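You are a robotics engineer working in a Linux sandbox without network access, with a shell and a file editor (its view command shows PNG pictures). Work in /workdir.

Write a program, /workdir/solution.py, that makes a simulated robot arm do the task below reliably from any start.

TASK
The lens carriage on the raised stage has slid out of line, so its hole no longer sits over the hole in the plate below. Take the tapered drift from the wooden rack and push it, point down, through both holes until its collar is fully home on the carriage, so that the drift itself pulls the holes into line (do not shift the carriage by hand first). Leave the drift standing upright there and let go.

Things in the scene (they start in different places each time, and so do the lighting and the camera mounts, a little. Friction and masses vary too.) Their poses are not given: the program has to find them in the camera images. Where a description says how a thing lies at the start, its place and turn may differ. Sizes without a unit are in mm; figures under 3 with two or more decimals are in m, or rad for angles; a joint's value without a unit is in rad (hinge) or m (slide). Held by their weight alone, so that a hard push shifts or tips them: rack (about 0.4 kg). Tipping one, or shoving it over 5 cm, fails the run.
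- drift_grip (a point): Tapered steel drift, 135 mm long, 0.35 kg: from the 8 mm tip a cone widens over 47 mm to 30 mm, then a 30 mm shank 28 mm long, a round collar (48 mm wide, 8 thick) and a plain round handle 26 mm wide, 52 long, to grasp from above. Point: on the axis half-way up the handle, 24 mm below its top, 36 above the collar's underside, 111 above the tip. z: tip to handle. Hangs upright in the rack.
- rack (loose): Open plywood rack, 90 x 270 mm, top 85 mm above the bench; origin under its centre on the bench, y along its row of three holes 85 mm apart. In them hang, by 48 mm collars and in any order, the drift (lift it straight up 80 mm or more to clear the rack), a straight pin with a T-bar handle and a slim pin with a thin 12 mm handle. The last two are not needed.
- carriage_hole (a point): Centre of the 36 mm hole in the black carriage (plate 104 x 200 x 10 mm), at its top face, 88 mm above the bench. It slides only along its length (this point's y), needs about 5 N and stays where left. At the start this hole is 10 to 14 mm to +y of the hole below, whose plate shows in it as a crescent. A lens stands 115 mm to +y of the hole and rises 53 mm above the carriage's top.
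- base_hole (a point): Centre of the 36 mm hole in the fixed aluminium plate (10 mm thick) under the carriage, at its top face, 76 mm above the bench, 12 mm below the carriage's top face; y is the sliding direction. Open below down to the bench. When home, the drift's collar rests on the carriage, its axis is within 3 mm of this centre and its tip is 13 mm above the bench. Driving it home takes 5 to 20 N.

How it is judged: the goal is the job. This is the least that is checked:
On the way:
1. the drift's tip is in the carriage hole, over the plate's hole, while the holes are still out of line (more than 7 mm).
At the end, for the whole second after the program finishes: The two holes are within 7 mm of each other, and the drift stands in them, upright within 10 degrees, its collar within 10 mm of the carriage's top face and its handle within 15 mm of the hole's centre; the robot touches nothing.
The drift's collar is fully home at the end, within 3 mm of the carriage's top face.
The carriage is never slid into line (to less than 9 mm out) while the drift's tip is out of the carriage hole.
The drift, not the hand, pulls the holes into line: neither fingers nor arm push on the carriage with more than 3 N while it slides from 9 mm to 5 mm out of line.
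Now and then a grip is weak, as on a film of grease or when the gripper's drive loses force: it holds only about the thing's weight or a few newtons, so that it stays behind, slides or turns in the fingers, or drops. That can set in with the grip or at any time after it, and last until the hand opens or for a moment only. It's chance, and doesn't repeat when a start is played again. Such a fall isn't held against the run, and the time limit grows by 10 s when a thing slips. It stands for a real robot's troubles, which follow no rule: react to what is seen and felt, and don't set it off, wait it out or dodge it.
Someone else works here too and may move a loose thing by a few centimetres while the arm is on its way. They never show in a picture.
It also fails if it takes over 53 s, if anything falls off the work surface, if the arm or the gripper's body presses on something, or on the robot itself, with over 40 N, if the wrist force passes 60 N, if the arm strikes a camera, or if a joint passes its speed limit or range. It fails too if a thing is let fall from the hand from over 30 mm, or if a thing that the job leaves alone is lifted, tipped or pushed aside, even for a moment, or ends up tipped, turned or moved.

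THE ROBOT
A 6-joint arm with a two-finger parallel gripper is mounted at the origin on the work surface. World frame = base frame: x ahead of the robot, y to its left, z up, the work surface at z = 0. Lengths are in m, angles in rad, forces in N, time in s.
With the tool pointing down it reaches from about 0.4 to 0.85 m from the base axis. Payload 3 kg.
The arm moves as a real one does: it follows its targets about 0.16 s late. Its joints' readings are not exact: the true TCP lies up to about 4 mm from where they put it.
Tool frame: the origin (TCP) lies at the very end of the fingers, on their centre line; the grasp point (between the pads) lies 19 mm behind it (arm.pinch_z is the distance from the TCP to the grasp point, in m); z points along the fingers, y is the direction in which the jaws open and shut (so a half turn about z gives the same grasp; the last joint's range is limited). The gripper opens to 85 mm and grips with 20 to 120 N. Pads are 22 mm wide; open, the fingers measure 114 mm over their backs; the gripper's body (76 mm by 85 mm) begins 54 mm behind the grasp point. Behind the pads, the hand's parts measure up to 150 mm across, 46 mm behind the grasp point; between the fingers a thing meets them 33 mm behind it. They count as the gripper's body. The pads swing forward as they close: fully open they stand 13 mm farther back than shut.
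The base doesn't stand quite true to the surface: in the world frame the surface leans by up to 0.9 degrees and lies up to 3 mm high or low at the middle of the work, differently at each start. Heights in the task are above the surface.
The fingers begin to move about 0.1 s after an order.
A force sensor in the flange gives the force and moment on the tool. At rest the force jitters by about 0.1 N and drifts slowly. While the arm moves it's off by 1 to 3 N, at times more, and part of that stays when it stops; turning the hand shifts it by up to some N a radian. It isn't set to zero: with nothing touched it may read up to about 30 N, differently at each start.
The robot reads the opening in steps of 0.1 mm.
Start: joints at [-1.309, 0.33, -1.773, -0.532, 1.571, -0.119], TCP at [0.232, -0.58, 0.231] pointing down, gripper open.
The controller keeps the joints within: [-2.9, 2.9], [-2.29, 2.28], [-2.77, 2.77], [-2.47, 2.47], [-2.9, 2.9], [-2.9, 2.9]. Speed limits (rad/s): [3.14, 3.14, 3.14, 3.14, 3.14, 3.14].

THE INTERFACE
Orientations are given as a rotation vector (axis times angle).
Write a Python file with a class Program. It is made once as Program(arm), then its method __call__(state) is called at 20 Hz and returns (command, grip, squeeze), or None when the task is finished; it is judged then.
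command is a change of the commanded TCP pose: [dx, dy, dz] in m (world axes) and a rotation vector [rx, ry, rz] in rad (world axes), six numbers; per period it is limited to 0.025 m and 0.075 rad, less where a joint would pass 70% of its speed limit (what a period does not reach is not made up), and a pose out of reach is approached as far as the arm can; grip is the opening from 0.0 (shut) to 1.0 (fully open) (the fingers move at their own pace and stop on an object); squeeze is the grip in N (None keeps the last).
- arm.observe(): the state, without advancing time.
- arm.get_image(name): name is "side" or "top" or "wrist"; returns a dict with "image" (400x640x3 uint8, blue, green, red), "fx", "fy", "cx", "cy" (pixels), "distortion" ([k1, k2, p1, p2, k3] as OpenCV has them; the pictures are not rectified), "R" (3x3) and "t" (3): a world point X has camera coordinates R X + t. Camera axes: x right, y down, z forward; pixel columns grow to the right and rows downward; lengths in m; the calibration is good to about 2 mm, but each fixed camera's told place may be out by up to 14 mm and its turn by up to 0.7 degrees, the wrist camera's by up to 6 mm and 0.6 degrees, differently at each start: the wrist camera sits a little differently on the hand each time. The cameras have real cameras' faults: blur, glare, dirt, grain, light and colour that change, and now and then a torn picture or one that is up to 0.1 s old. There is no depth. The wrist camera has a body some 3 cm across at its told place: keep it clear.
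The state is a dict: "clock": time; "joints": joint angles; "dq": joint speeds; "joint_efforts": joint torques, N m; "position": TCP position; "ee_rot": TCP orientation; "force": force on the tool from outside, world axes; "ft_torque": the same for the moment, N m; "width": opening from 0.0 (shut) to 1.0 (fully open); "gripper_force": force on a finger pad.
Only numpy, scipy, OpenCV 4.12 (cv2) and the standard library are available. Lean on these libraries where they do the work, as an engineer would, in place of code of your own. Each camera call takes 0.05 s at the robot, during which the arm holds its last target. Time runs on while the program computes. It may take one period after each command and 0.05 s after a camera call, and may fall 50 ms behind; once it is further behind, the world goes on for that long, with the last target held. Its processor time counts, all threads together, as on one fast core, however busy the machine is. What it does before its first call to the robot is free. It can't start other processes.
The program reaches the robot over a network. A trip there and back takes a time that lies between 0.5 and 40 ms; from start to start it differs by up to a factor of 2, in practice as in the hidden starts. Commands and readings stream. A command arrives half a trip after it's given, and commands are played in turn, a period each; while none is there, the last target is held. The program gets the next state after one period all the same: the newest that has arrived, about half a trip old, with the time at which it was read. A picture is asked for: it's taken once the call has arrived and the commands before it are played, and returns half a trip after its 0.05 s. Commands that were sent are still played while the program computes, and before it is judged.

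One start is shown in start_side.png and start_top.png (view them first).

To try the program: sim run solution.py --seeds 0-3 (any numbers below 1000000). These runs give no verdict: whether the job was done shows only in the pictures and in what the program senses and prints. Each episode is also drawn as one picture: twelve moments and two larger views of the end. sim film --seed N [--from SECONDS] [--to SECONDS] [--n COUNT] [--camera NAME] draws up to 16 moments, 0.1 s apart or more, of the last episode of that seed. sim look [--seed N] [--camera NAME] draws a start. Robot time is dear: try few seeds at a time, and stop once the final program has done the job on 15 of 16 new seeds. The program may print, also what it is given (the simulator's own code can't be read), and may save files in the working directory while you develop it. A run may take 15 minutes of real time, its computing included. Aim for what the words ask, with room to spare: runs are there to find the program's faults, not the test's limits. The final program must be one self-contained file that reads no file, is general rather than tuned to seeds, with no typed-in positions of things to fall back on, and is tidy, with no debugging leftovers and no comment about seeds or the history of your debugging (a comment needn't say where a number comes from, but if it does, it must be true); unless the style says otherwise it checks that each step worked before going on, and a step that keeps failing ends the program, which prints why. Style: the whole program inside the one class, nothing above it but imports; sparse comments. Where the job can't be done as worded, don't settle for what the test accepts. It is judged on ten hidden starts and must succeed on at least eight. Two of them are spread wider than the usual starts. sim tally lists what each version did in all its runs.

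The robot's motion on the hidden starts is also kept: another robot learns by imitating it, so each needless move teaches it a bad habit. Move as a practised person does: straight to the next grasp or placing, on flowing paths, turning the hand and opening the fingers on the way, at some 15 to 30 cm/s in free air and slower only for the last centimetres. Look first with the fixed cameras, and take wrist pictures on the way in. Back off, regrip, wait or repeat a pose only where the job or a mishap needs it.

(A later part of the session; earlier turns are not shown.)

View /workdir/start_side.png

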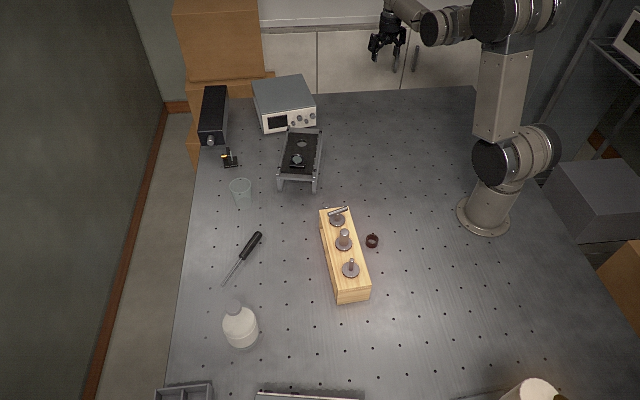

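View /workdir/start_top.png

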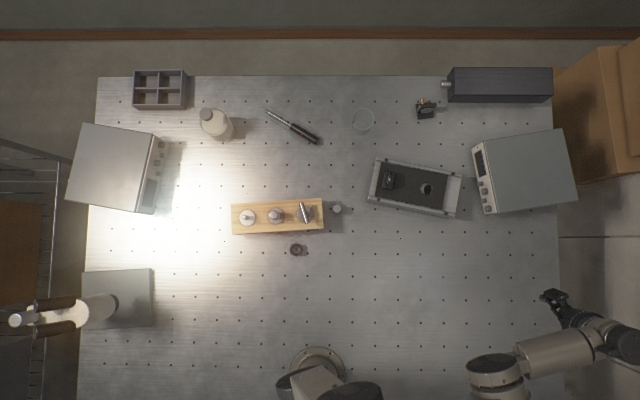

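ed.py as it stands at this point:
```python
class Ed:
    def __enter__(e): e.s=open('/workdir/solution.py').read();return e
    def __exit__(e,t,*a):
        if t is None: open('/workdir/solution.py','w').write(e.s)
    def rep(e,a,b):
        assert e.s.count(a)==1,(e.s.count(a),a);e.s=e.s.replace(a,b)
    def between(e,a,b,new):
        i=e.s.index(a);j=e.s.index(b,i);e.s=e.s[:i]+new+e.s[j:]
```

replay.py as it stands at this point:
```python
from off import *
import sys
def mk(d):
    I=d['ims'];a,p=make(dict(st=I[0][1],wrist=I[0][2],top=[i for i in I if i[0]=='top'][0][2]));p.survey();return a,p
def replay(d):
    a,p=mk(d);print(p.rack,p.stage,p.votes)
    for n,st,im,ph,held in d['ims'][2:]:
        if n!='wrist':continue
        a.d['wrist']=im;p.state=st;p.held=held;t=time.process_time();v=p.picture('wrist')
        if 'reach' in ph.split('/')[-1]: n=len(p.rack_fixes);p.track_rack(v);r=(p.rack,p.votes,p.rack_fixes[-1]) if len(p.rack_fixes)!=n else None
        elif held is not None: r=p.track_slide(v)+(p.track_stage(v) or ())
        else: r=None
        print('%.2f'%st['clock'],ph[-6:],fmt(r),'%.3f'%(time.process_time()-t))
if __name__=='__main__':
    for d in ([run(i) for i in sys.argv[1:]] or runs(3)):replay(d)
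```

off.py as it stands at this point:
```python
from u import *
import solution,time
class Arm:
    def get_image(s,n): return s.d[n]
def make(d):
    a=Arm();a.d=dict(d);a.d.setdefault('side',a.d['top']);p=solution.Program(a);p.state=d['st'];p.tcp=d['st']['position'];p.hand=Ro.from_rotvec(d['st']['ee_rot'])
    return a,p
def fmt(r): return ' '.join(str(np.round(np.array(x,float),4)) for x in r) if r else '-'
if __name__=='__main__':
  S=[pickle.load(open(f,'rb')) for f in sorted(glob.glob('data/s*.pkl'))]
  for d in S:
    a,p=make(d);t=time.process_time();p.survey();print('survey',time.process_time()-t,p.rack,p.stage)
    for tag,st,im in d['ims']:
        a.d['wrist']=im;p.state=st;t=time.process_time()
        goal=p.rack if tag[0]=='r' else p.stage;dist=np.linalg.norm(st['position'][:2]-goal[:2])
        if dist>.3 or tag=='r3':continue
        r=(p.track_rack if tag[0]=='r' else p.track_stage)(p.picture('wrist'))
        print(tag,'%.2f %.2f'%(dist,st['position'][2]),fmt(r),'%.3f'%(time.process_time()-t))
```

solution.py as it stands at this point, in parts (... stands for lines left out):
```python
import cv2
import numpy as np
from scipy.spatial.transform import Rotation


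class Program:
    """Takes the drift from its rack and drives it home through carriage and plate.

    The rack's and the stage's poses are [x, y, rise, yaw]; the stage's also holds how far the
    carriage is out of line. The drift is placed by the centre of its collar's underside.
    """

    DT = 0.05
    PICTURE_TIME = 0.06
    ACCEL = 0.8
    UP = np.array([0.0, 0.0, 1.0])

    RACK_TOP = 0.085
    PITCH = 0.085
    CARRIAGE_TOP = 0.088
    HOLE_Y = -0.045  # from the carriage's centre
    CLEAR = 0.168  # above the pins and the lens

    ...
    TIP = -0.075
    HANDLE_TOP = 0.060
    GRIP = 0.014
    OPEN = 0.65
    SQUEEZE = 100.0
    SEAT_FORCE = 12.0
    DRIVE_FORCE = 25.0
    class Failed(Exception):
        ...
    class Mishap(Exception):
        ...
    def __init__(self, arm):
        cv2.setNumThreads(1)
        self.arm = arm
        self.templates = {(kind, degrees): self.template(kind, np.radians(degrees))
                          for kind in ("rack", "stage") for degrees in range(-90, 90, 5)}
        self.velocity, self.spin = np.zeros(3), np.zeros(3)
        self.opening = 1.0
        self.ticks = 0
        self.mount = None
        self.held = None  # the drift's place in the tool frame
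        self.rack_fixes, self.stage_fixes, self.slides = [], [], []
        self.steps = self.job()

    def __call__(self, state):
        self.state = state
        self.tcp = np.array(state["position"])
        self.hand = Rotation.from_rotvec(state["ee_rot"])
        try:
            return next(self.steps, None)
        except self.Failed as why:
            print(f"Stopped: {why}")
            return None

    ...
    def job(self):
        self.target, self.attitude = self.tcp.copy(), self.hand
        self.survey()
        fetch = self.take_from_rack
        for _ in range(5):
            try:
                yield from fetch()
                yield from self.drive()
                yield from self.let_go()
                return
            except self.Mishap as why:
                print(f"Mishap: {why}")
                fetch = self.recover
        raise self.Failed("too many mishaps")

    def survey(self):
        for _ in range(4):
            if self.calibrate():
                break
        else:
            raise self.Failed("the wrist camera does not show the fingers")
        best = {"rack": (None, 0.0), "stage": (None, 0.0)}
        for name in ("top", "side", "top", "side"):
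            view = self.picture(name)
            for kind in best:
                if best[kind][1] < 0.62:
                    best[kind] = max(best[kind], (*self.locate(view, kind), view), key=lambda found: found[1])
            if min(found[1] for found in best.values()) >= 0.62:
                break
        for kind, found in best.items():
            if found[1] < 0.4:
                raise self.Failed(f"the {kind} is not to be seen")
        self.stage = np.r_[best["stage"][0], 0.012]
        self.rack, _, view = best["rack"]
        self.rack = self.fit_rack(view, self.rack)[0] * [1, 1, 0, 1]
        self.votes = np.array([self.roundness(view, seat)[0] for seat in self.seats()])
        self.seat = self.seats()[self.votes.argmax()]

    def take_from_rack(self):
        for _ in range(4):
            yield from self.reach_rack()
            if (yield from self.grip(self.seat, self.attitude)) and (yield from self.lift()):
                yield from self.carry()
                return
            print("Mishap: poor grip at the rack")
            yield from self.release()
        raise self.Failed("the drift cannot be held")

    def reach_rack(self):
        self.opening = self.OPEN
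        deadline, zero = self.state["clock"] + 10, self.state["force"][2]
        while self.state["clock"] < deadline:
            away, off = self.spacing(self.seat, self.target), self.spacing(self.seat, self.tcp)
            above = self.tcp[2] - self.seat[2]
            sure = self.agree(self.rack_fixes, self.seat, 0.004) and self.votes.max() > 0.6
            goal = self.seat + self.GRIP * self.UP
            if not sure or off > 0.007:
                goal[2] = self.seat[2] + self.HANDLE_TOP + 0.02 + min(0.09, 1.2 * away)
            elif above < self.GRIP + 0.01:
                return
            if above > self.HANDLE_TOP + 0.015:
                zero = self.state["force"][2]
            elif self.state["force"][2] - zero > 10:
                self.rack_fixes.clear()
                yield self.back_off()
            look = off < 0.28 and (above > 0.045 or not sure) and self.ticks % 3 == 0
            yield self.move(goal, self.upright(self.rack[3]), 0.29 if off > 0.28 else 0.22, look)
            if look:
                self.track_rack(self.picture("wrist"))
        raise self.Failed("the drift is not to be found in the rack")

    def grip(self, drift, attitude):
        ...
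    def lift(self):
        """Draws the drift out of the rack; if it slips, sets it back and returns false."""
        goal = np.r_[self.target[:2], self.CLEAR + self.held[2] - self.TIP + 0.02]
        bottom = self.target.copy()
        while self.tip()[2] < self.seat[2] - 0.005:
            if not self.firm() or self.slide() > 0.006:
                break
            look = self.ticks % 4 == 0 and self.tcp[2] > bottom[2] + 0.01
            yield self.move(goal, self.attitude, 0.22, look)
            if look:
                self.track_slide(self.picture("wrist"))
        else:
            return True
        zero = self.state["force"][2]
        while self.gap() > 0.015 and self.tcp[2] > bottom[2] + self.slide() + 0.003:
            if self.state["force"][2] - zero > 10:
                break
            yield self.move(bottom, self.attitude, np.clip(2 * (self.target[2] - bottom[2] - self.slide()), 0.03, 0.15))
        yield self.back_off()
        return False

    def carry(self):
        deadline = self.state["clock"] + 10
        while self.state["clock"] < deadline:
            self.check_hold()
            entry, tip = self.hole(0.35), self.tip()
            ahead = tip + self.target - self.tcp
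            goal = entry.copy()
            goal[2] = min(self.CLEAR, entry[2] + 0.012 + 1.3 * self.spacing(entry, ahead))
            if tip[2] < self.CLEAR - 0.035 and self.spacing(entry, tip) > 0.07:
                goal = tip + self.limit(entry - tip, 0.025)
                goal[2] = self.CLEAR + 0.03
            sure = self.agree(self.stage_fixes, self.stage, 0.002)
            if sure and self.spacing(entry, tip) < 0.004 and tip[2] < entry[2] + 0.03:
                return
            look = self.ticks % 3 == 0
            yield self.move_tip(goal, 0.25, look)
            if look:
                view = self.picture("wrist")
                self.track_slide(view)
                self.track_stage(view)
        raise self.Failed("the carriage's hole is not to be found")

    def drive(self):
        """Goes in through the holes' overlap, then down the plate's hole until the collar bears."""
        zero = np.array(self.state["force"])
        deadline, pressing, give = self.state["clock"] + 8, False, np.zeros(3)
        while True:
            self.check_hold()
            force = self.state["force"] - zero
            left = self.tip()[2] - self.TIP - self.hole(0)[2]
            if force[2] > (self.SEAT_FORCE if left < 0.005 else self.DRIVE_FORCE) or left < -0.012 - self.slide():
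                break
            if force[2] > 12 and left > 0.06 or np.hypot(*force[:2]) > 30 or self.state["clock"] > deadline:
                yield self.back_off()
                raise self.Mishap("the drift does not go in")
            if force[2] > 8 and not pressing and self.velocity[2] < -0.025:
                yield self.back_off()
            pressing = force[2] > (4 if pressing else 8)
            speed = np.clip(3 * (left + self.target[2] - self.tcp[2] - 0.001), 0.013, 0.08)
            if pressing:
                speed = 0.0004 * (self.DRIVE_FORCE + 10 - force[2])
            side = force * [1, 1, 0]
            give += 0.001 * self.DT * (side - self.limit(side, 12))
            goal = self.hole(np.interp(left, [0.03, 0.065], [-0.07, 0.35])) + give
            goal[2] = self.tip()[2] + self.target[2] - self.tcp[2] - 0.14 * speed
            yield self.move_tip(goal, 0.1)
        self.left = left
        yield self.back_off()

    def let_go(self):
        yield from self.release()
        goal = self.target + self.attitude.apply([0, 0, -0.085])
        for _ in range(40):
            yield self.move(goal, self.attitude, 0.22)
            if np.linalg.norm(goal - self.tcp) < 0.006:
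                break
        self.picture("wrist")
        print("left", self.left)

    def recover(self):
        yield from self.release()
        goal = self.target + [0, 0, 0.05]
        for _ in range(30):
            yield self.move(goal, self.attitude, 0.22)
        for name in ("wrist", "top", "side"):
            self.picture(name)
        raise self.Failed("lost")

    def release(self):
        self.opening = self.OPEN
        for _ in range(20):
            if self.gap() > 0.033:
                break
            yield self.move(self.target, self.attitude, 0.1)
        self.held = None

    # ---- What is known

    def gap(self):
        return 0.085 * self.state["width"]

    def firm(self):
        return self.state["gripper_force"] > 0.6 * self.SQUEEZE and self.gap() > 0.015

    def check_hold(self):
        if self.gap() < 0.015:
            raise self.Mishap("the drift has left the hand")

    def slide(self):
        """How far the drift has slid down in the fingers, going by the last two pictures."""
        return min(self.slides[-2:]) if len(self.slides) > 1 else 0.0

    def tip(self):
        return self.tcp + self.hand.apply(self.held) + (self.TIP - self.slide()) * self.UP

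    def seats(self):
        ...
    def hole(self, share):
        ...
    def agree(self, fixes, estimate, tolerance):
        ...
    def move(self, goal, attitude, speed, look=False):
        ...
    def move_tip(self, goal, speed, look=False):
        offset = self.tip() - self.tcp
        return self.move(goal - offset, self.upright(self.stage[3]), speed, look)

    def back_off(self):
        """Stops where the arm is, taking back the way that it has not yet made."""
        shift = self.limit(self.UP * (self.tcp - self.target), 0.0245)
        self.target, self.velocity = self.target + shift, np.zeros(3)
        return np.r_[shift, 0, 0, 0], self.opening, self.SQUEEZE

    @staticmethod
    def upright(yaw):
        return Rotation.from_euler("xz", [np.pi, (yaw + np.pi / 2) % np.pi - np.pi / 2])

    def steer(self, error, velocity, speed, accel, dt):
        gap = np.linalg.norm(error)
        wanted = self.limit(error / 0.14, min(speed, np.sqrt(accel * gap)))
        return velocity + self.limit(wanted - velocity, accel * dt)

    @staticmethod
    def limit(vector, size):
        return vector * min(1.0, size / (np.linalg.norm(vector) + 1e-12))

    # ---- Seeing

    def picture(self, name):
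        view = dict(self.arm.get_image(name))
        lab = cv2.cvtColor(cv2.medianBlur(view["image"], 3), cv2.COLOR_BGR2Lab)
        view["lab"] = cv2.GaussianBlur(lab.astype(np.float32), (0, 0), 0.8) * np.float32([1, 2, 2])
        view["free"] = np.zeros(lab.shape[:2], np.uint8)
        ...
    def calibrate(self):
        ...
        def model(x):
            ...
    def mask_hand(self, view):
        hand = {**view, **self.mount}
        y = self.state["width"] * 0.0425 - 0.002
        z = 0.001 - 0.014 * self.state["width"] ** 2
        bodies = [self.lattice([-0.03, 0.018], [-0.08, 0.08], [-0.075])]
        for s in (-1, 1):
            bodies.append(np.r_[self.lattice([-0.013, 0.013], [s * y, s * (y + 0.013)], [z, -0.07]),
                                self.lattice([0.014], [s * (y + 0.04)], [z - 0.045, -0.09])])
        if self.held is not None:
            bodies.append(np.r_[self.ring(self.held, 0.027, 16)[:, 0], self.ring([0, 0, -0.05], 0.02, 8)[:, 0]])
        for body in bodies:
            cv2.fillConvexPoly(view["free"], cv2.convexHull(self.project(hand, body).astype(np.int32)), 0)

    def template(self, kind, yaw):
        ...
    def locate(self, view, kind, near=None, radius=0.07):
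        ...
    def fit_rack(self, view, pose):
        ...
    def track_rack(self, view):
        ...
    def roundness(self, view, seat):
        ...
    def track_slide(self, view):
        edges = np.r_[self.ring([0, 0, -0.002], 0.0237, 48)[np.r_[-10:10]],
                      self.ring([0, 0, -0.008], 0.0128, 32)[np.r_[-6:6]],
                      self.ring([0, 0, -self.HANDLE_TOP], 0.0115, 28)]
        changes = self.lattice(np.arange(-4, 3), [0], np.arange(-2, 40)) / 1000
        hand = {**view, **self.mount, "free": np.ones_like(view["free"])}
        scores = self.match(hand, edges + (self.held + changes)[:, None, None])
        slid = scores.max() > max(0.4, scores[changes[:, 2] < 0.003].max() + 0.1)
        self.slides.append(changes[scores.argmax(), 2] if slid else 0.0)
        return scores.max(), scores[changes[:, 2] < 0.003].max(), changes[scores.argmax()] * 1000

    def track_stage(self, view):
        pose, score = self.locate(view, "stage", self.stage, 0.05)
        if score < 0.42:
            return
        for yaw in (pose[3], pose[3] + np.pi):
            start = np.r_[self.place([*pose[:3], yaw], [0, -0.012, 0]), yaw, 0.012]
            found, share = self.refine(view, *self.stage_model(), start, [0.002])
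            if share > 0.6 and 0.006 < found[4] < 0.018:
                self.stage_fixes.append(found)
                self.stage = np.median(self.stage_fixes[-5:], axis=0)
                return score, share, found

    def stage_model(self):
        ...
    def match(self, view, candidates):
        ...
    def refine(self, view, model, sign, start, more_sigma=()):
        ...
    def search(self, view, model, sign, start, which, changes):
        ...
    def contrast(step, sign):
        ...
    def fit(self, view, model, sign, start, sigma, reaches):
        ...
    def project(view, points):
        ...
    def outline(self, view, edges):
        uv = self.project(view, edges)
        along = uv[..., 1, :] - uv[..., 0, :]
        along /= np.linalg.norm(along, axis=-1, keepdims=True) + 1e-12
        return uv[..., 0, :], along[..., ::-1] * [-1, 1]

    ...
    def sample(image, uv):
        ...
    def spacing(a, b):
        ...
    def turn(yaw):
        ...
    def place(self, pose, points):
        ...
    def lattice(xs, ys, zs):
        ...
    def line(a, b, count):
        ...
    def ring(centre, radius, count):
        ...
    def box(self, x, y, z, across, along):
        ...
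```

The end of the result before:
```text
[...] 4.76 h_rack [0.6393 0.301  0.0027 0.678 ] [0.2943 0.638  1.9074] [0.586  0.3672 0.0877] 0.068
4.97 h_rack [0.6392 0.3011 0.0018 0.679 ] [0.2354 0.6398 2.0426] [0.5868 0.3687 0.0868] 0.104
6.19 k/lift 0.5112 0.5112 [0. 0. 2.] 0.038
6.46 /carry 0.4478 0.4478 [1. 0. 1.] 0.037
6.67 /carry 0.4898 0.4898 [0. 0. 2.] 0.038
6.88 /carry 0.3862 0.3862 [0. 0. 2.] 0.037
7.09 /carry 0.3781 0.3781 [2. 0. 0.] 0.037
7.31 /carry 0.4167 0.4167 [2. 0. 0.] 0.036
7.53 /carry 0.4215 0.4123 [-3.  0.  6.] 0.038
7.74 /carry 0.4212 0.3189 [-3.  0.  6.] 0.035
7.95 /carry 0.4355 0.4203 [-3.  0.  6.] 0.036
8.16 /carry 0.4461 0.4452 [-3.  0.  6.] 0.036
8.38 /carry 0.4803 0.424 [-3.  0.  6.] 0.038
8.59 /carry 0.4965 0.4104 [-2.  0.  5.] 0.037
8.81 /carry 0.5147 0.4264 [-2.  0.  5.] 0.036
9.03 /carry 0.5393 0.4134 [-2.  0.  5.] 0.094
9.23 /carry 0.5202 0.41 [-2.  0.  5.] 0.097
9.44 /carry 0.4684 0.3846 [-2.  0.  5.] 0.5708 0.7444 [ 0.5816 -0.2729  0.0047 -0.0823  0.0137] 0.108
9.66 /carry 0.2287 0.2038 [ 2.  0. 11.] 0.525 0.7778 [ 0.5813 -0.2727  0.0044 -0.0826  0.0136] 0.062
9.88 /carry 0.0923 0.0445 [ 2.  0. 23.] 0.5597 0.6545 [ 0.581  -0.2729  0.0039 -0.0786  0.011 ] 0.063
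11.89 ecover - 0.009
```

```bash
cd /workdir; python3 - <<'E'
from ed import *
with Ed() as e:
    e.rep("from scipy.spatial","from scipy.optimize import differential_evolution\nfrom scipy.spatial")
    e.rep('''        self.held = None  # the drift's place in the tool frame
''','''        self.held = None  # the drift's place in the tool frame
        self.along = self.UP  # from its handle to its tip, in the tool frame
''')
    e.between("        fetch = self.take_from_rack","    def survey",'''        where = "rack"
        for _ in range(5):
            try:
                if where == "rack":
                    yield from self.take_from_rack()
                else:
                    yield from self.retrieve(where)
                yield from self.carry()
                yield from self.drive()
                yield from self.let_go()
                return
            except self.Mishap as why:
                print(f"Mishap: {why}")
            where = yield from self.find_drift()
            if where == "home":
                return
        raise self.Failed("too many mishaps")

''')
    e.rep('''                yield from self.carry()
                return
            print("Mishap: poor grip at the rack")
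''','''                return
            print("Mishap: poor grip at the rack")
            if not self.holding():
                self.rack_fixes.clear()
''')
    e.rep("self.grip(self.seat, self.attitude))","self.grip(self.seat, self.UP, goal, attitude))")
    e.rep('''            yield from self.reach_rack()
''','''            yield from self.reach_rack()
            goal, attitude = self.seat + self.GRIP * self.UP, self.upright(self.rack[3])
''')
    e.rep('raise self.Failed("the drift is not to be found in the rack")','raise self.Mishap("the drift does not show in the rack")')
    e.between("    def grip(","    def lift",'''    def grip(self, drift, axis, goal, attitude):
        """Shuts the fingers on the handle; true if they hold it firmly."""
        self.opening = 0.0
        for _ in range(16):
            yield self.move(goal, attitude, 0.1)
            if self.firm():
                break
        self.held = self.hand.inv().apply(drift - self.tcp) * [1, 0, 1]
        self.along = self.unit(attitude.inv().apply(-axis) * [1, 0, 1])
        self.slides.clear()
        return self.firm() and self.gap() < 0.029

''')
    e.rep("self.slide() > 0.006","self.slide() > 0.009")
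    e.rep('''        zero = self.state["force"][2]
        while self.gap() > 0.015 and''','''        yield self.back_off()
        zero = self.state["force"][2]
        while self.holding() and''')
    e.between("    def drive(","    def release",'''    def drive(self):
        """Goes in through the holes' overlap, then down the plate's hole until the collar bears."""
        zero = np.array(self.state["force"])
        deadline, pressing, give = self.state["clock"] + 9, False, np.zeros(3)
        while True:
            self.check_hold()
            force = self.state["force"] - zero
            left = self.tip()[2] - self.TIP - self.hole(0)[2]
            if force[2] > (self.SEAT_FORCE if left < 0.005 else self.DRIVE_FORCE) or left < -0.014 - self.slide():
                break
            if force[2] > 10 and left > 0.06 or np.hypot(*force[:2]) > 30 or self.state["clock"] > deadline:
                yield self.back_off()
                yield from self.withdraw(self.UP, left)
                yield from self.carry()
                raise self.Mishap("the drift does not go in")
            if force[2] > 7 and not pressing and self.velocity[2] < -0.02:
                yield self.back_off()
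            pressing = force[2] > (4 if pressing else 7)
            lag = self.tcp[2] - self.target[2]
            speed = np.clip(3 * (left - lag - 0.001), 0.013, 0.06 if self.firm() else 0.03)
            if pressing:
                speed = 0.0004 * (self.DRIVE_FORCE + 10 - force[2])
            side = force * [1, 1, 0]
            give += 0.001 * self.DT * (side - self.limit(side, 11))
            goal = self.hole(np.interp(left, [0.03, 0.065], [-0.07, 0.35])) + give
            goal[2] = self.tip()[2] - lag - self.EASE * speed
            yield self.move_tip(goal, 0.1)
        yield self.back_off()
        return left < 0.005

    def let_go(self, seated):
        yield from self.release()
        yield from self.go(self.target + 0.085 * self.UP, self.attitude, 0.008)
        for _ in range(2 * seated):
            view = self.picture("wrist")
            if self.out_of_line(view) < 0.007 and self.roundness(view, self.hole(0))[0] > 0.3:
                return
        raise self.Mishap("the drift may not be home")

''')
    e.rep('''                yield from self.drive()
                yield from self.let_go()
''','''                seated = yield from self.insert()
                yield from self.let_go(seated)
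''')
    e.rep("                yield from self.carry()\n                seated","                seated")
    e.rep('''                yield from self.withdraw(self.UP, left)
                yield from self.carry()
                raise self.Mishap("the drift does not go in")
''','''                return None
''')
    e.rep("    def carry(self):",'''    def insert(self):
        """True if the drift was felt to seat at the right height."""
        for _ in range(3):
            yield from self.carry()
            left = yield from self.drive()
            if left is not None:
                return left < 0.005
            print("Mishap: the drift does not go in")
            yield from self.go(self.target + (self.CLEAR - 0.04 - self.tip()[2]) * self.UP, self.attitude, 0.01)
            self.look_at_stage()
        raise self.Failed("the drift does not go in")

    def carry(self):''')
    e.rep('''        return left < 0.005

    def let_go''','''        return left

    def let_go''')
    e.rep('''until the collar bears."""''','''until the collar bears.

        Returns how far above home the collar seems to be, or None if the drift is blocked.
        """''')
    e.rep("    # ---- What is known\n",'''    # ---- After a slip

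    def find_drift(self):
        """Looks for the lost drift; says where it is and leaves its pose in self.found."""
        lost = self.tcp.copy()
        yield from self.release()
        yield from self.go([*self.target[:2], max(self.target[2], 0.24)], self.attitude, 0.03)
        inward = np.array([0.17, 0, 0])
        for spot in (lost, self.hole(0), lost - inward, self.hole(0) - inward, lost + 0.7 * inward):
            yield from self.go([spot[0], spot[1], 0.28], self.upright(self.stage[3]))
            view = self.picture("wrist")
            sights = [(*self.find_lying(view), "bench")]
            if self.spacing(spot, self.hole(0)) < 0.1:
                self.look_at_stage()
                sights.append((*self.find_in_hole(view), "hole"))
            self.rack_fixes.clear()
            self.track_rack(view)
            if self.rack_fixes and self.roundness(view, self.seat)[0] > 0.5:
                return "rack"
            score, drift, axis, where = max(sights, key=lambda sight: sight[0])
            if score < 0.4:
                continue
            if where == "hole" and self.is_home(drift, axis):
                return "home"
            handle = drift + 0.03 * axis
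            aside = np.array([0, 0.05 if handle[1] > self.tcp[1] else -0.05, 0])
            yield from self.go(np.r_[handle[:2], 0.24] + aside, self.attitude)
            score, *self.found = self.polish([view, self.picture("wrist")], drift, axis, where)
            if score > 0.33:
                return "home" if where == "hole" and self.is_home(*self.found) else where
        raise self.Failed("the drift was lost and is not to be found")

    def is_home(self, drift, axis):
        return axis[2] > 0.985 and drift[2] < self.hole(0)[2] + 0.006 and self.stage[4] < 0.007

    def retrieve(self, where):
        """Takes the drift from where it came to rest and brings it upright."""
        if len(self.stage_fixes) < 3:
            yield from self.go([*self.hole(0)[:2], 0.26], self.upright(self.stage[3]))
            self.look_at_stage()
        drift, axis = self.found
        goal, attitude = self.plan_grasp(drift, axis)
        ready = goal - attitude.apply([0, 0, 0.07])
        yield from self.go([*ready[:2], max(ready[2], 0.2)], attitude, 0.02)
        yield from self.go(ready, attitude, 0.01)
        zero = np.array(self.state["force"])
        for _ in range(60):
            if np.linalg.norm(self.state["force"] - zero) > 10:
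                yield self.back_off()
                raise self.Mishap("something is in the way of the drift")
            if np.linalg.norm(goal - self.tcp) < 0.003:
                break
            yield self.move(goal, attitude, 0.06)
        if not (yield from self.grip(drift, axis, goal, attitude)):
            raise self.Mishap("poor grip on the fallen drift")
        if where == "hole":
            yield from self.go(self.target + 0.07 * axis, attitude, 0.01, 0.1)
        yield from self.go([*self.target[:2], 0.27], attitude, 0.06)
        yield from self.go([*self.target[:2], 0.27], self.carrying(), 0.02)

    def plan_grasp(self, drift, axis):
        """A grasp across the handle, leaning toward the drift's tip, that touches nothing known."""
        slope = np.arccos(axis[2])
        heading = np.arctan2(-axis[1], -axis[0])
        radial = np.arctan2(drift[1], drift[0])
        hand = np.r_[self.lattice([-0.012, 0.012], [-0.042, -0.015, 0.015, 0.042], [-0.003, -0.03]),
                     self.lattice([-0.02, 0.02], [-0.07, 0.07], [-0.065]),
                     self.lattice([-0.04, 0, 0.04], [-0.045, 0, 0.045], [-0.075, -0.11, -0.15, -0.22]),
                     self.lattice([0.085], [-0.025, 0.012], [-0.125, -0.16, -0.2])]
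        for tilt in np.minimum(slope, [0.65, 0.8, 0.45, 0.25]):
            for yaw in sorted((heading, heading + np.pi), key=lambda yaw: -np.cos(yaw - radial)):
                lean = Rotation.from_rotvec(tilt * np.array([np.sin(heading), -np.cos(heading), 0]))
                attitude = lean * Rotation.from_euler("xz", [np.pi, yaw if slope > 0.3 else self.stage[3]])
                goal = drift + 0.0345 * axis + attitude.apply([0, 0, self.arm.pinch_z])
                points = attitude.apply(hand) + goal
                rise = max(0.0, self.stage[2] + 0.006 - points[:, 2].min()) * self.UP
                if slope - tilt < 1.15 and np.cos(yaw - radial) > -0.4 and self.is_clear(points + rise):
                    return goal + rise, attitude
        raise self.Failed("the drift lies where the hand cannot get at it")

    def is_clear(self, points):
        blocks = ((self.rack, [-0.048, -0.138, -1], [0.048, 0.138, 0.09]),
                  (self.rack, [-0.04, -0.11, -1], [0.04, 0.11, 0.155]),
                  (self.stage, [-0.07, -0.133, -1], [0.07, 0.133, 0.092]),
                  (self.stage, [-0.03, 0.06, -1], [0.03, 0.1, 0.145]))
        for pose, low, high in blocks:
            local = (points - pose[:3]) @ self.turn(pose[3])
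            if ((local > low) & (local < high)).all(1).any():
                return False
        return True

    def look_at_stage(self):
        if self.stage_fixes:
            self.stage[4] = self.out_of_line(self.picture("wrist"))
        self.stage_fixes.clear()
        for _ in range(3):
            self.track_stage(self.picture("wrist"))

    def find_in_hole(self, view):
        leans = self.lattice(np.arange(-12, 13), np.arange(-12, 13), [0]) * 0.07
        axes = Rotation.from_rotvec(leans[np.linalg.norm(leans, axis=1) < 0.9]).apply(self.UP)
        heights = np.arange(0.011, 0.062, 0.005)
        drifts = (self.hole(0.5) - 0.011 * self.UP + heights[:, None, None] * axes).reshape(-1, 3)
        axes = np.tile(axes, (len(heights), 1))
        order = np.argsort(-self.likeness([view], drifts, axes, "hole"))
        starts = [(self.hole(0), self.UP)] + [(drifts[i], axes[i]) for i in order[[0, 3, 8]]]
        return max((self.polish([view], *start, "hole") for start in starts), key=lambda found: found[0])

    def find_lying(self, view):
        """Slides the drift's outline over a plan view of the edges' directions."""
        xs, ys = self.tcp[0] + np.arange(-130, 131) * 0.002, self.tcp[1] + np.arange(-180, 181) * 0.002
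        uv = self.project(view, self.lattice(xs, ys, [0.02])).reshape(len(xs), len(ys), 2)
        plan = self.sample(view["lab"], uv)[..., 0]
        gradient = cv2.Sobel(plan, -1, 0, 1) / 4 + 1j * cv2.Sobel(plan, -1, 1, 0) / 4
        field = gradient ** 2 / (abs(gradient) ** 2 + 25) * self.sample(view["free"], uv)
        field = cv2.GaussianBlur(np.float32(np.dstack([field.real, field.imag])), (0, 0), 0.8)
        edges = self.drift_outline("bench")
        edges = edges[..., 2] + 1j * edges[..., 0]
        peaks = []
        for heading in np.radians(np.arange(0, 360, 6)):
            turned = edges * np.exp(1j * heading)
            cells, direction = turned[:, 0] / 0.002 + 40.5 + 40.5j, -np.exp(2j * np.angle(np.diff(turned)[:, 0]))
            kernel = np.zeros((81, 81, 2), np.float32)
            kernel[cells.real.astype(int), cells.imag.astype(int)] = np.c_[direction.real, direction.imag]
            _, peak, _, (j, i) = cv2.minMaxLoc(cv2.matchTemplate(field, kernel, cv2.TM_CCORR))
            peaks.append((peak, xs[i + 40], ys[j + 40], heading))
        # It rests on its collar and either its tip or its handle
        starts = [(np.array([x, y, self.stage[2] + 0.023]), self.unit([np.cos(heading), np.sin(heading), slope]))
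                  for _, x, y, heading in sorted(peaks)[-3:] for slope in (0.27, -0.21)]
        return max((self.polish([view], *start, "bench") for start in starts), key=lambda found: found[0])

    def polish(self, views, drift, axis, where):
        """The pose near this one that best suits the views: score, place, axis."""
        first = self.unit(np.cross(axis, [0.01, 0, 1]))
        second = np.cross(axis, first)
        nod = 0.5 if where == "bench" and len(views) > 1 else 0.1
        reach = np.array([0.007, 0.007, 0.003 if len(views) == 1 else 0.008, 0.1, nod])

        def poses(x):
            return drift + x[:3].T, self.unit(axis + np.outer(x[3], first) + np.outer(x[4], second))

        best = differential_evolution(lambda x: -self.likeness(views, *poses(x), where), np.c_[-reach, reach],
                                      popsize=12 * len(views), maxiter=14 * len(views), x0=0 * reach, seed=0,
                                      vectorized=True, updating="deferred", polish=False)
        return -best.fun, *(part[0] for part in poses(best.x[:, None]))

    def likeness(self, views, drifts, axes, where):
        total = 0
        for view in views:
            side = self.unit(np.cross(axes, drifts + view["R"].T @ view["t"]))
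            frames = np.stack([side, np.cross(axes, side), axes], 1)
            total += self.match(view, drifts[:, None, None] + self.drift_outline(where) @ frames[:, None])
        return total / len(views)

    def drift_outline(self, where):
        """The drift's edges, with z along it and y toward the camera."""
        sides = [(0.013, 0.012, 0.013, 0.056, 7)]
        if where == "bench":
            sides += [(0.015, -0.028, 0.015, -0.002, 4), (0.004, self.TIP, 0.015, -0.028, 8)]
            rims = [self.ring([0, 0, z], 0.024, 12)[:6] for z in (0, 0.008)] + [self.ring([0, 0, 0.06], 0.012, 8)[:4]]
        else:
            rims = [self.ring([0, 0, 0.005], 0.024, 24), self.ring([0, 0, self.HANDLE_TOP], 0.0123, 20)]
        return np.concatenate(rims + [self.line([s * r0, 0, z0], [s * r1, 0, z1], count)
                                      for r0, z0, r1, z1, count in sides for s in (-1, 1)])

    # ---- What is known
''')
    e.between("    def firm(","    def slide(",'''    def holding(self):
        return self.gap() > 0.022 and self.state["gripper_force"] > 0.5

    def firm(self):
        return self.holding() and self.state["gripper_force"] > 0.6 * self.SQUEEZE

    def check_hold(self):
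        if not self.holding():
            self.opening = self.OPEN
            yield self.back_off()
            raise self.Mishap("the drift has left the hand")

''')
    e.s=e.s.replace("            self.check_hold()","            yield from self.check_hold()")
    e.rep("self.hand.apply(self.held) + (self.TIP - self.slide()) * self.UP","self.hand.apply(self.held + (self.slide() - self.TIP) * self.along)")
    e.rep("self.move(goal - offset, self.upright(self.stage[3]), speed, look)",'''self.move(goal - offset, self.carrying(), speed, look)

    def go(self, goal, attitude, tolerance=0.004, speed=0.22):
        for _ in range(120):
            if np.linalg.norm(goal - self.tcp) < tolerance and (attitude * self.hand.inv()).magnitude() < 10 * tolerance:
                return
            yield self.move(goal, attitude, speed)

    def carrying(self):
        """The hand's attitude that holds the drift upright, with the jaws along the slide."""
        return self.upright(self.stage[3]) * self.lean().inv()

    def lean(self):
        return Rotation.from_rotvec([0, np.arctan2(self.along[0], self.along[2]), 0])''')
    e.rep("error / 0.14","error / self.EASE")
    e.rep("    ACCEL = 0.8\n","    ACCEL = 0.8\n    EASE = 0.14  # time constant of the last approach to a goal\n")
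    e.rep("    @staticmethod\n    def spacing",'''    @staticmethod
    def unit(vectors):
        return vectors / (np.linalg.norm(vectors, axis=-1, keepdims=True) + 1e-12)

    @staticmethod
    def spacing''')
    e.rep('''        along = uv[..., 1, :] - uv[..., 0, :]
        along /= np.linalg.norm(along, axis=-1, keepdims=True) + 1e-12
''','''        along = self.unit(uv[..., 1, :] - uv[..., 0, :])
''')
    e.rep('''self.ring([0, 0, -0.05], 0.02, 8)[:, 0]])''','''self.ring([0, 0, -0.05], 0.02, 8)[:, 0],
                                [self.held - self.TIP * self.along]])''')
    e.rep('''        scores = self.match(hand, edges + (self.held + changes)[:, None, None])''','''        scores = self.match(hand, self.held + (edges + changes[:, None, None]) @ self.lean().as_matrix().T)''')
    e.rep('''        return scores.max(), scores[changes[:, 2] < 0.003].max(), changes[scores.argmax()] * 1000
''','')
    e.rep("[0, -0.012, 0]), yaw, 0.012]","[0, -self.stage[4], 0]), yaw, self.stage[4]]")
    e.rep("0.006 < found[4] < 0.018","abs(found[4] - self.stage[4]) < 0.005")
    e.rep('''                return score, share, found
''','''                return

    def out_of_line(self, view):
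        model, sign = self.stage_model()
        start = self.search(view, model, sign, self.stage, [4], np.arange(-0.006, 0.017, 0.001)[:, None] - self.stage[4])
        return self.fit(view, model, sign, start, [0.002, 0.002, 0.002, 0.02, 0.005], (4, 3, 2))[0][4]
''')
E
sed -i "s/def get_image(s,n)/pinch_z=.0187\n    def get_image(s,n)/" off.py
cat > t2.py <<'E'
from replay import *
o=[]
def draw(p,v,im,f,where,c):
    _,d,a=f;side=p.unit(np.cross(a,d+v['R'].T@v['t']));F=np.stack([side,np.cross(a,side),a])
    for q in p.project(v,d+p.drift_outline(where)[:,0]@F):cv2.circle(im,tuple((q+.5).astype(int)),1,c,-1)
if __name__=='__main__':
  for d in runs(9):
    a,p=mk(d);W=[i for i in d['ims'] if i[0]=='wrist']
    for n,st,im,ph,held in W[1:]:
        a.d['wrist']=im;p.state=st;p.held=held;p.tcp=st['position']
        if 'carry' in ph or 'recover' in ph:p.track_stage(p.picture('wrist'))
    v=p.picture('wrist');p.stage[4]=p.out_of_line(v);t=time.process_time();f=p.find_lying(v);t1=time.process_time();g=p.find_in_hole(v);t2=time.process_time()
    print(round(p.stage[4],4),round(p.roundness(v,p.hole(0))[0],2),fmt(f),'|',fmt((g[0],g[1]-p.hole(0),g[2])),round(t1-t,2),round(t2-t1,2))
    im=v['image'].copy();draw(p,v,im,f,'bench',(0,0,255));draw(p,v,im,g,'hole',(0,255,0));o.append(im)
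  cv2.imwrite('m.png',grid(o,3))
E
OMP_NUM_THREADS=1 python3 t2.py
```

View /workdir/m.png

```text
-0.0002 0.69 0.3977 [ 0.5576 -0.1832  0.0225] [ 0.1511 -0.9801 -0.1284] | 0.6156 [ 0.0002 -0.002  -0.0014] [0.0041 0.0266 0.9996] 0.8 0.41
0.0047 0.64 0.3603 [0.6522 0.4521 0.0269] [ 0.9756 -0.1858 -0.1172] | 0.7726 [-0.0002  0.0035 -0.0004] [ 0.0478 -0.0247  0.9986] 0.48 0.24
0.005 0.63 0.302 [0.5479 0.5026 0.0172] [-0.9533  0.246  -0.1751] | 0.6532 [ 0.0002  0.0037 -0.0002] [-0.0132 -0.0072  0.9999] 0.56 0.26
0.0112 -0.04 0.4728 [ 0.5644 -0.0456  0.0212] [ 0.9719 -0.1555 -0.1769] | 0.3698 [ 0.0068 -0.0007 -0.0028] [0.0881 0.0877 0.9922] 0.7 0.34
0.0052 -0.02 0.3787 [ 0.6103 -0.4795  0.0249] [-0.97    0.0662  0.2339] | 0.3658 [ 0.0068  0.0026 -0.0021] [0.0677 0.0938 0.9933] 0.8 0.39
0.012 -0.02 0.542 [ 0.5011 -0.0098  0.0247] [0.8771 0.4089 0.2521] | 0.5267 [-0.0029  0.0081  0.0035] [0.2329 0.4525 0.8608] 0.69 0.25
0.011 -0.05 0.4954 [ 0.4695 -0.0448  0.0267] [-0.4143 -0.8929  0.1763] | 0.3391 [ 0.008   0.0023 -0.0024] [0.1488 0.0287 0.9885] 0.83 0.38
0.0066 0.0 0.3171 [ 0.6409 -0.3007  0.0244] [0.1489 0.9741 0.1703] | 0.5106 [0.0413 0.0155 0.0282] [0.7658 0.1538 0.6244] 0.81 0.38
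0.0051 0.57 0.3987 [0.6554 0.2656 0.0261] [0.0068 0.9356 0.3531] | 0.6915 [-0.0012  0.0024  0.0023] [0.0858 0.0015 0.9963] 0.78 0.38
```

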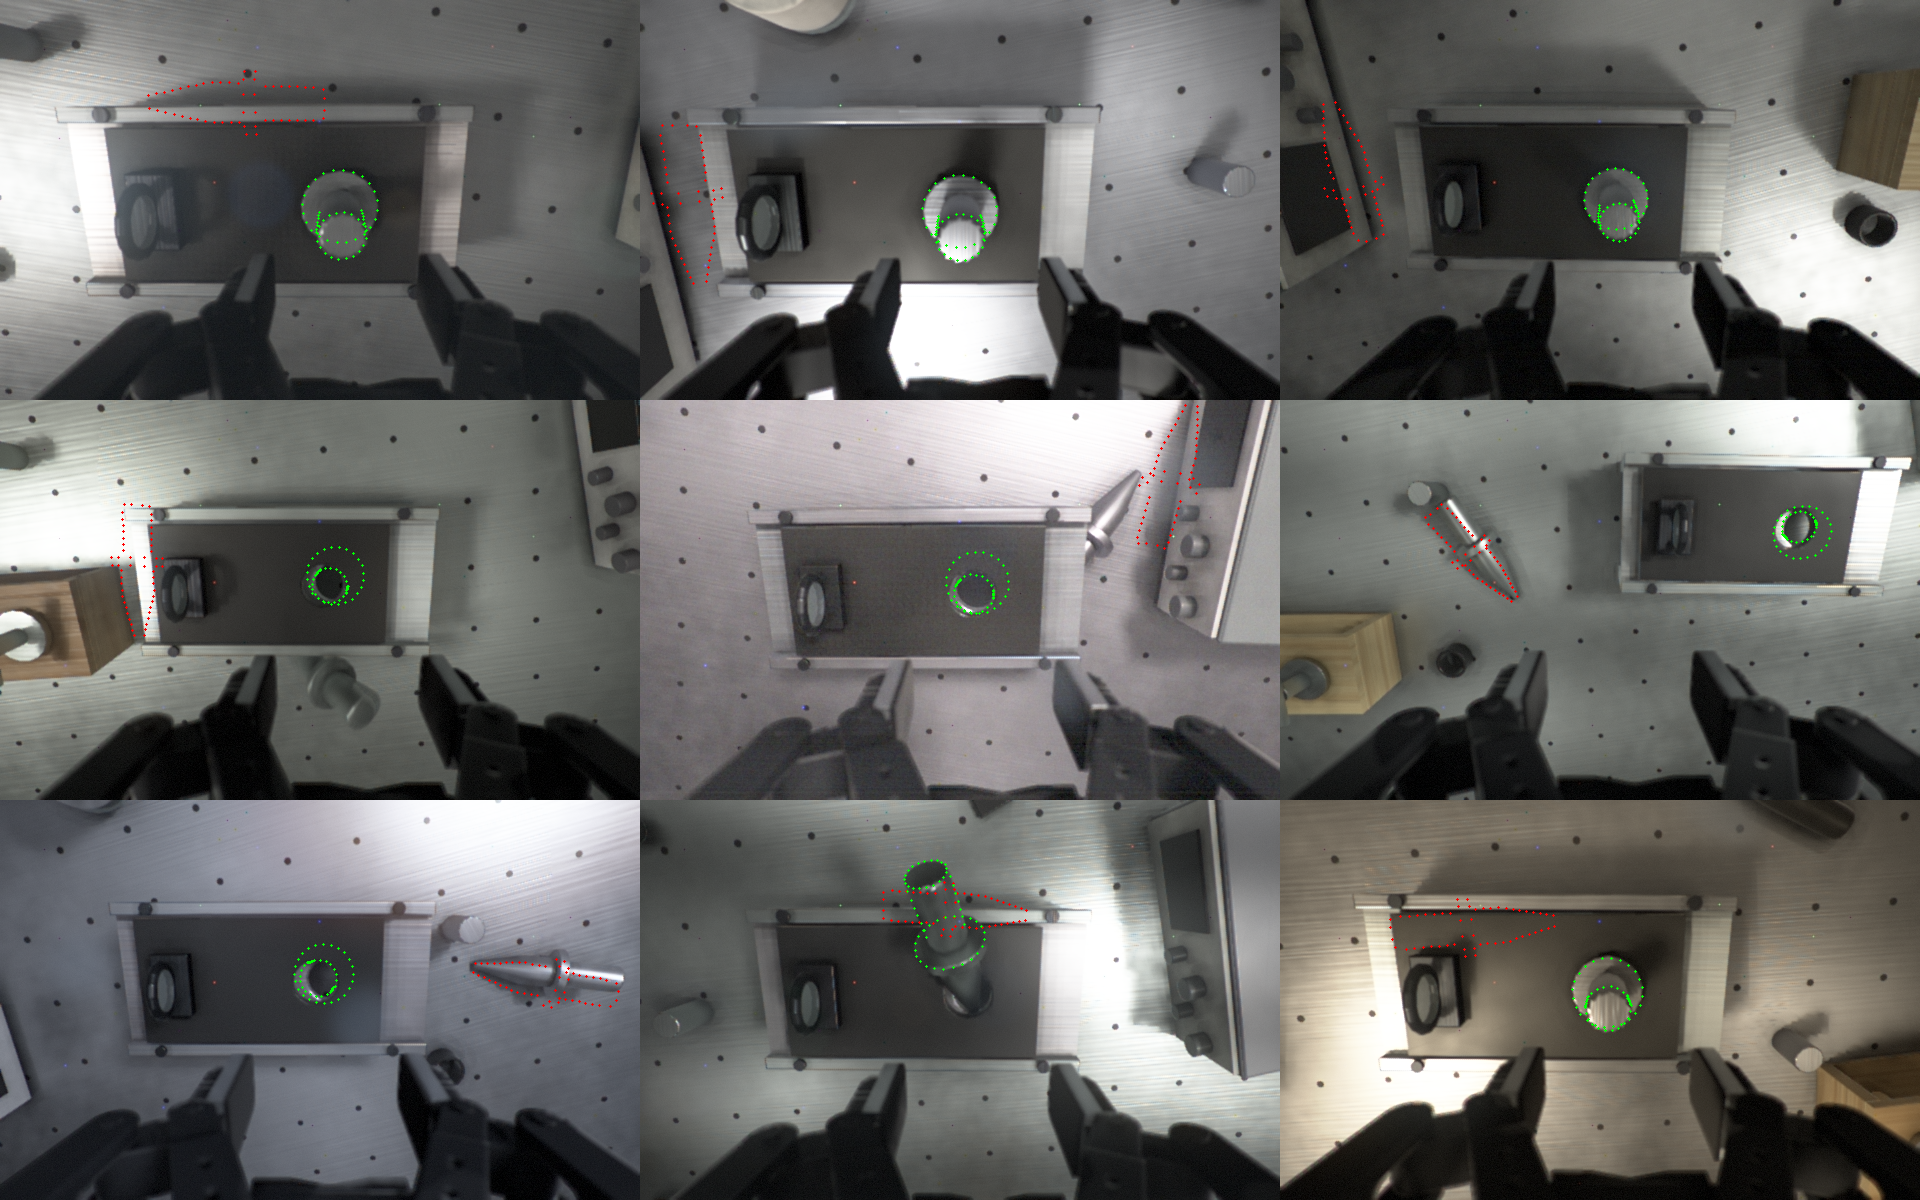

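```bash
cd /workdir; cat > t3.py <<'E'
from t2 import *
o=[]
for d in runs(9)[5:7]:
    a,p=mk(d);n,st,im,ph,held=[i for i in d['ims'] if i[0]=='wrist'][-1]
    a.d['wrist']=im;p.state=st;p.tcp=st['position'];v=p.picture('wrist');f=p.find_lying(v)
    c=p.project(v,f[1]).astype(int);x0=min(max(c[0]-90,0),460);y0=c[1]-80
    big=cv2.resize(im['image'][y0:y0+160,x0:x0+180],None,fx=5,fy=5,interpolation=cv2.INTER_CUBIC);o.append(big)
cv2.imwrite('m.png',grid(o,2))
E
OMP_NUM_THREADS=1 python3 t3.py
```

View /workdir/m.png

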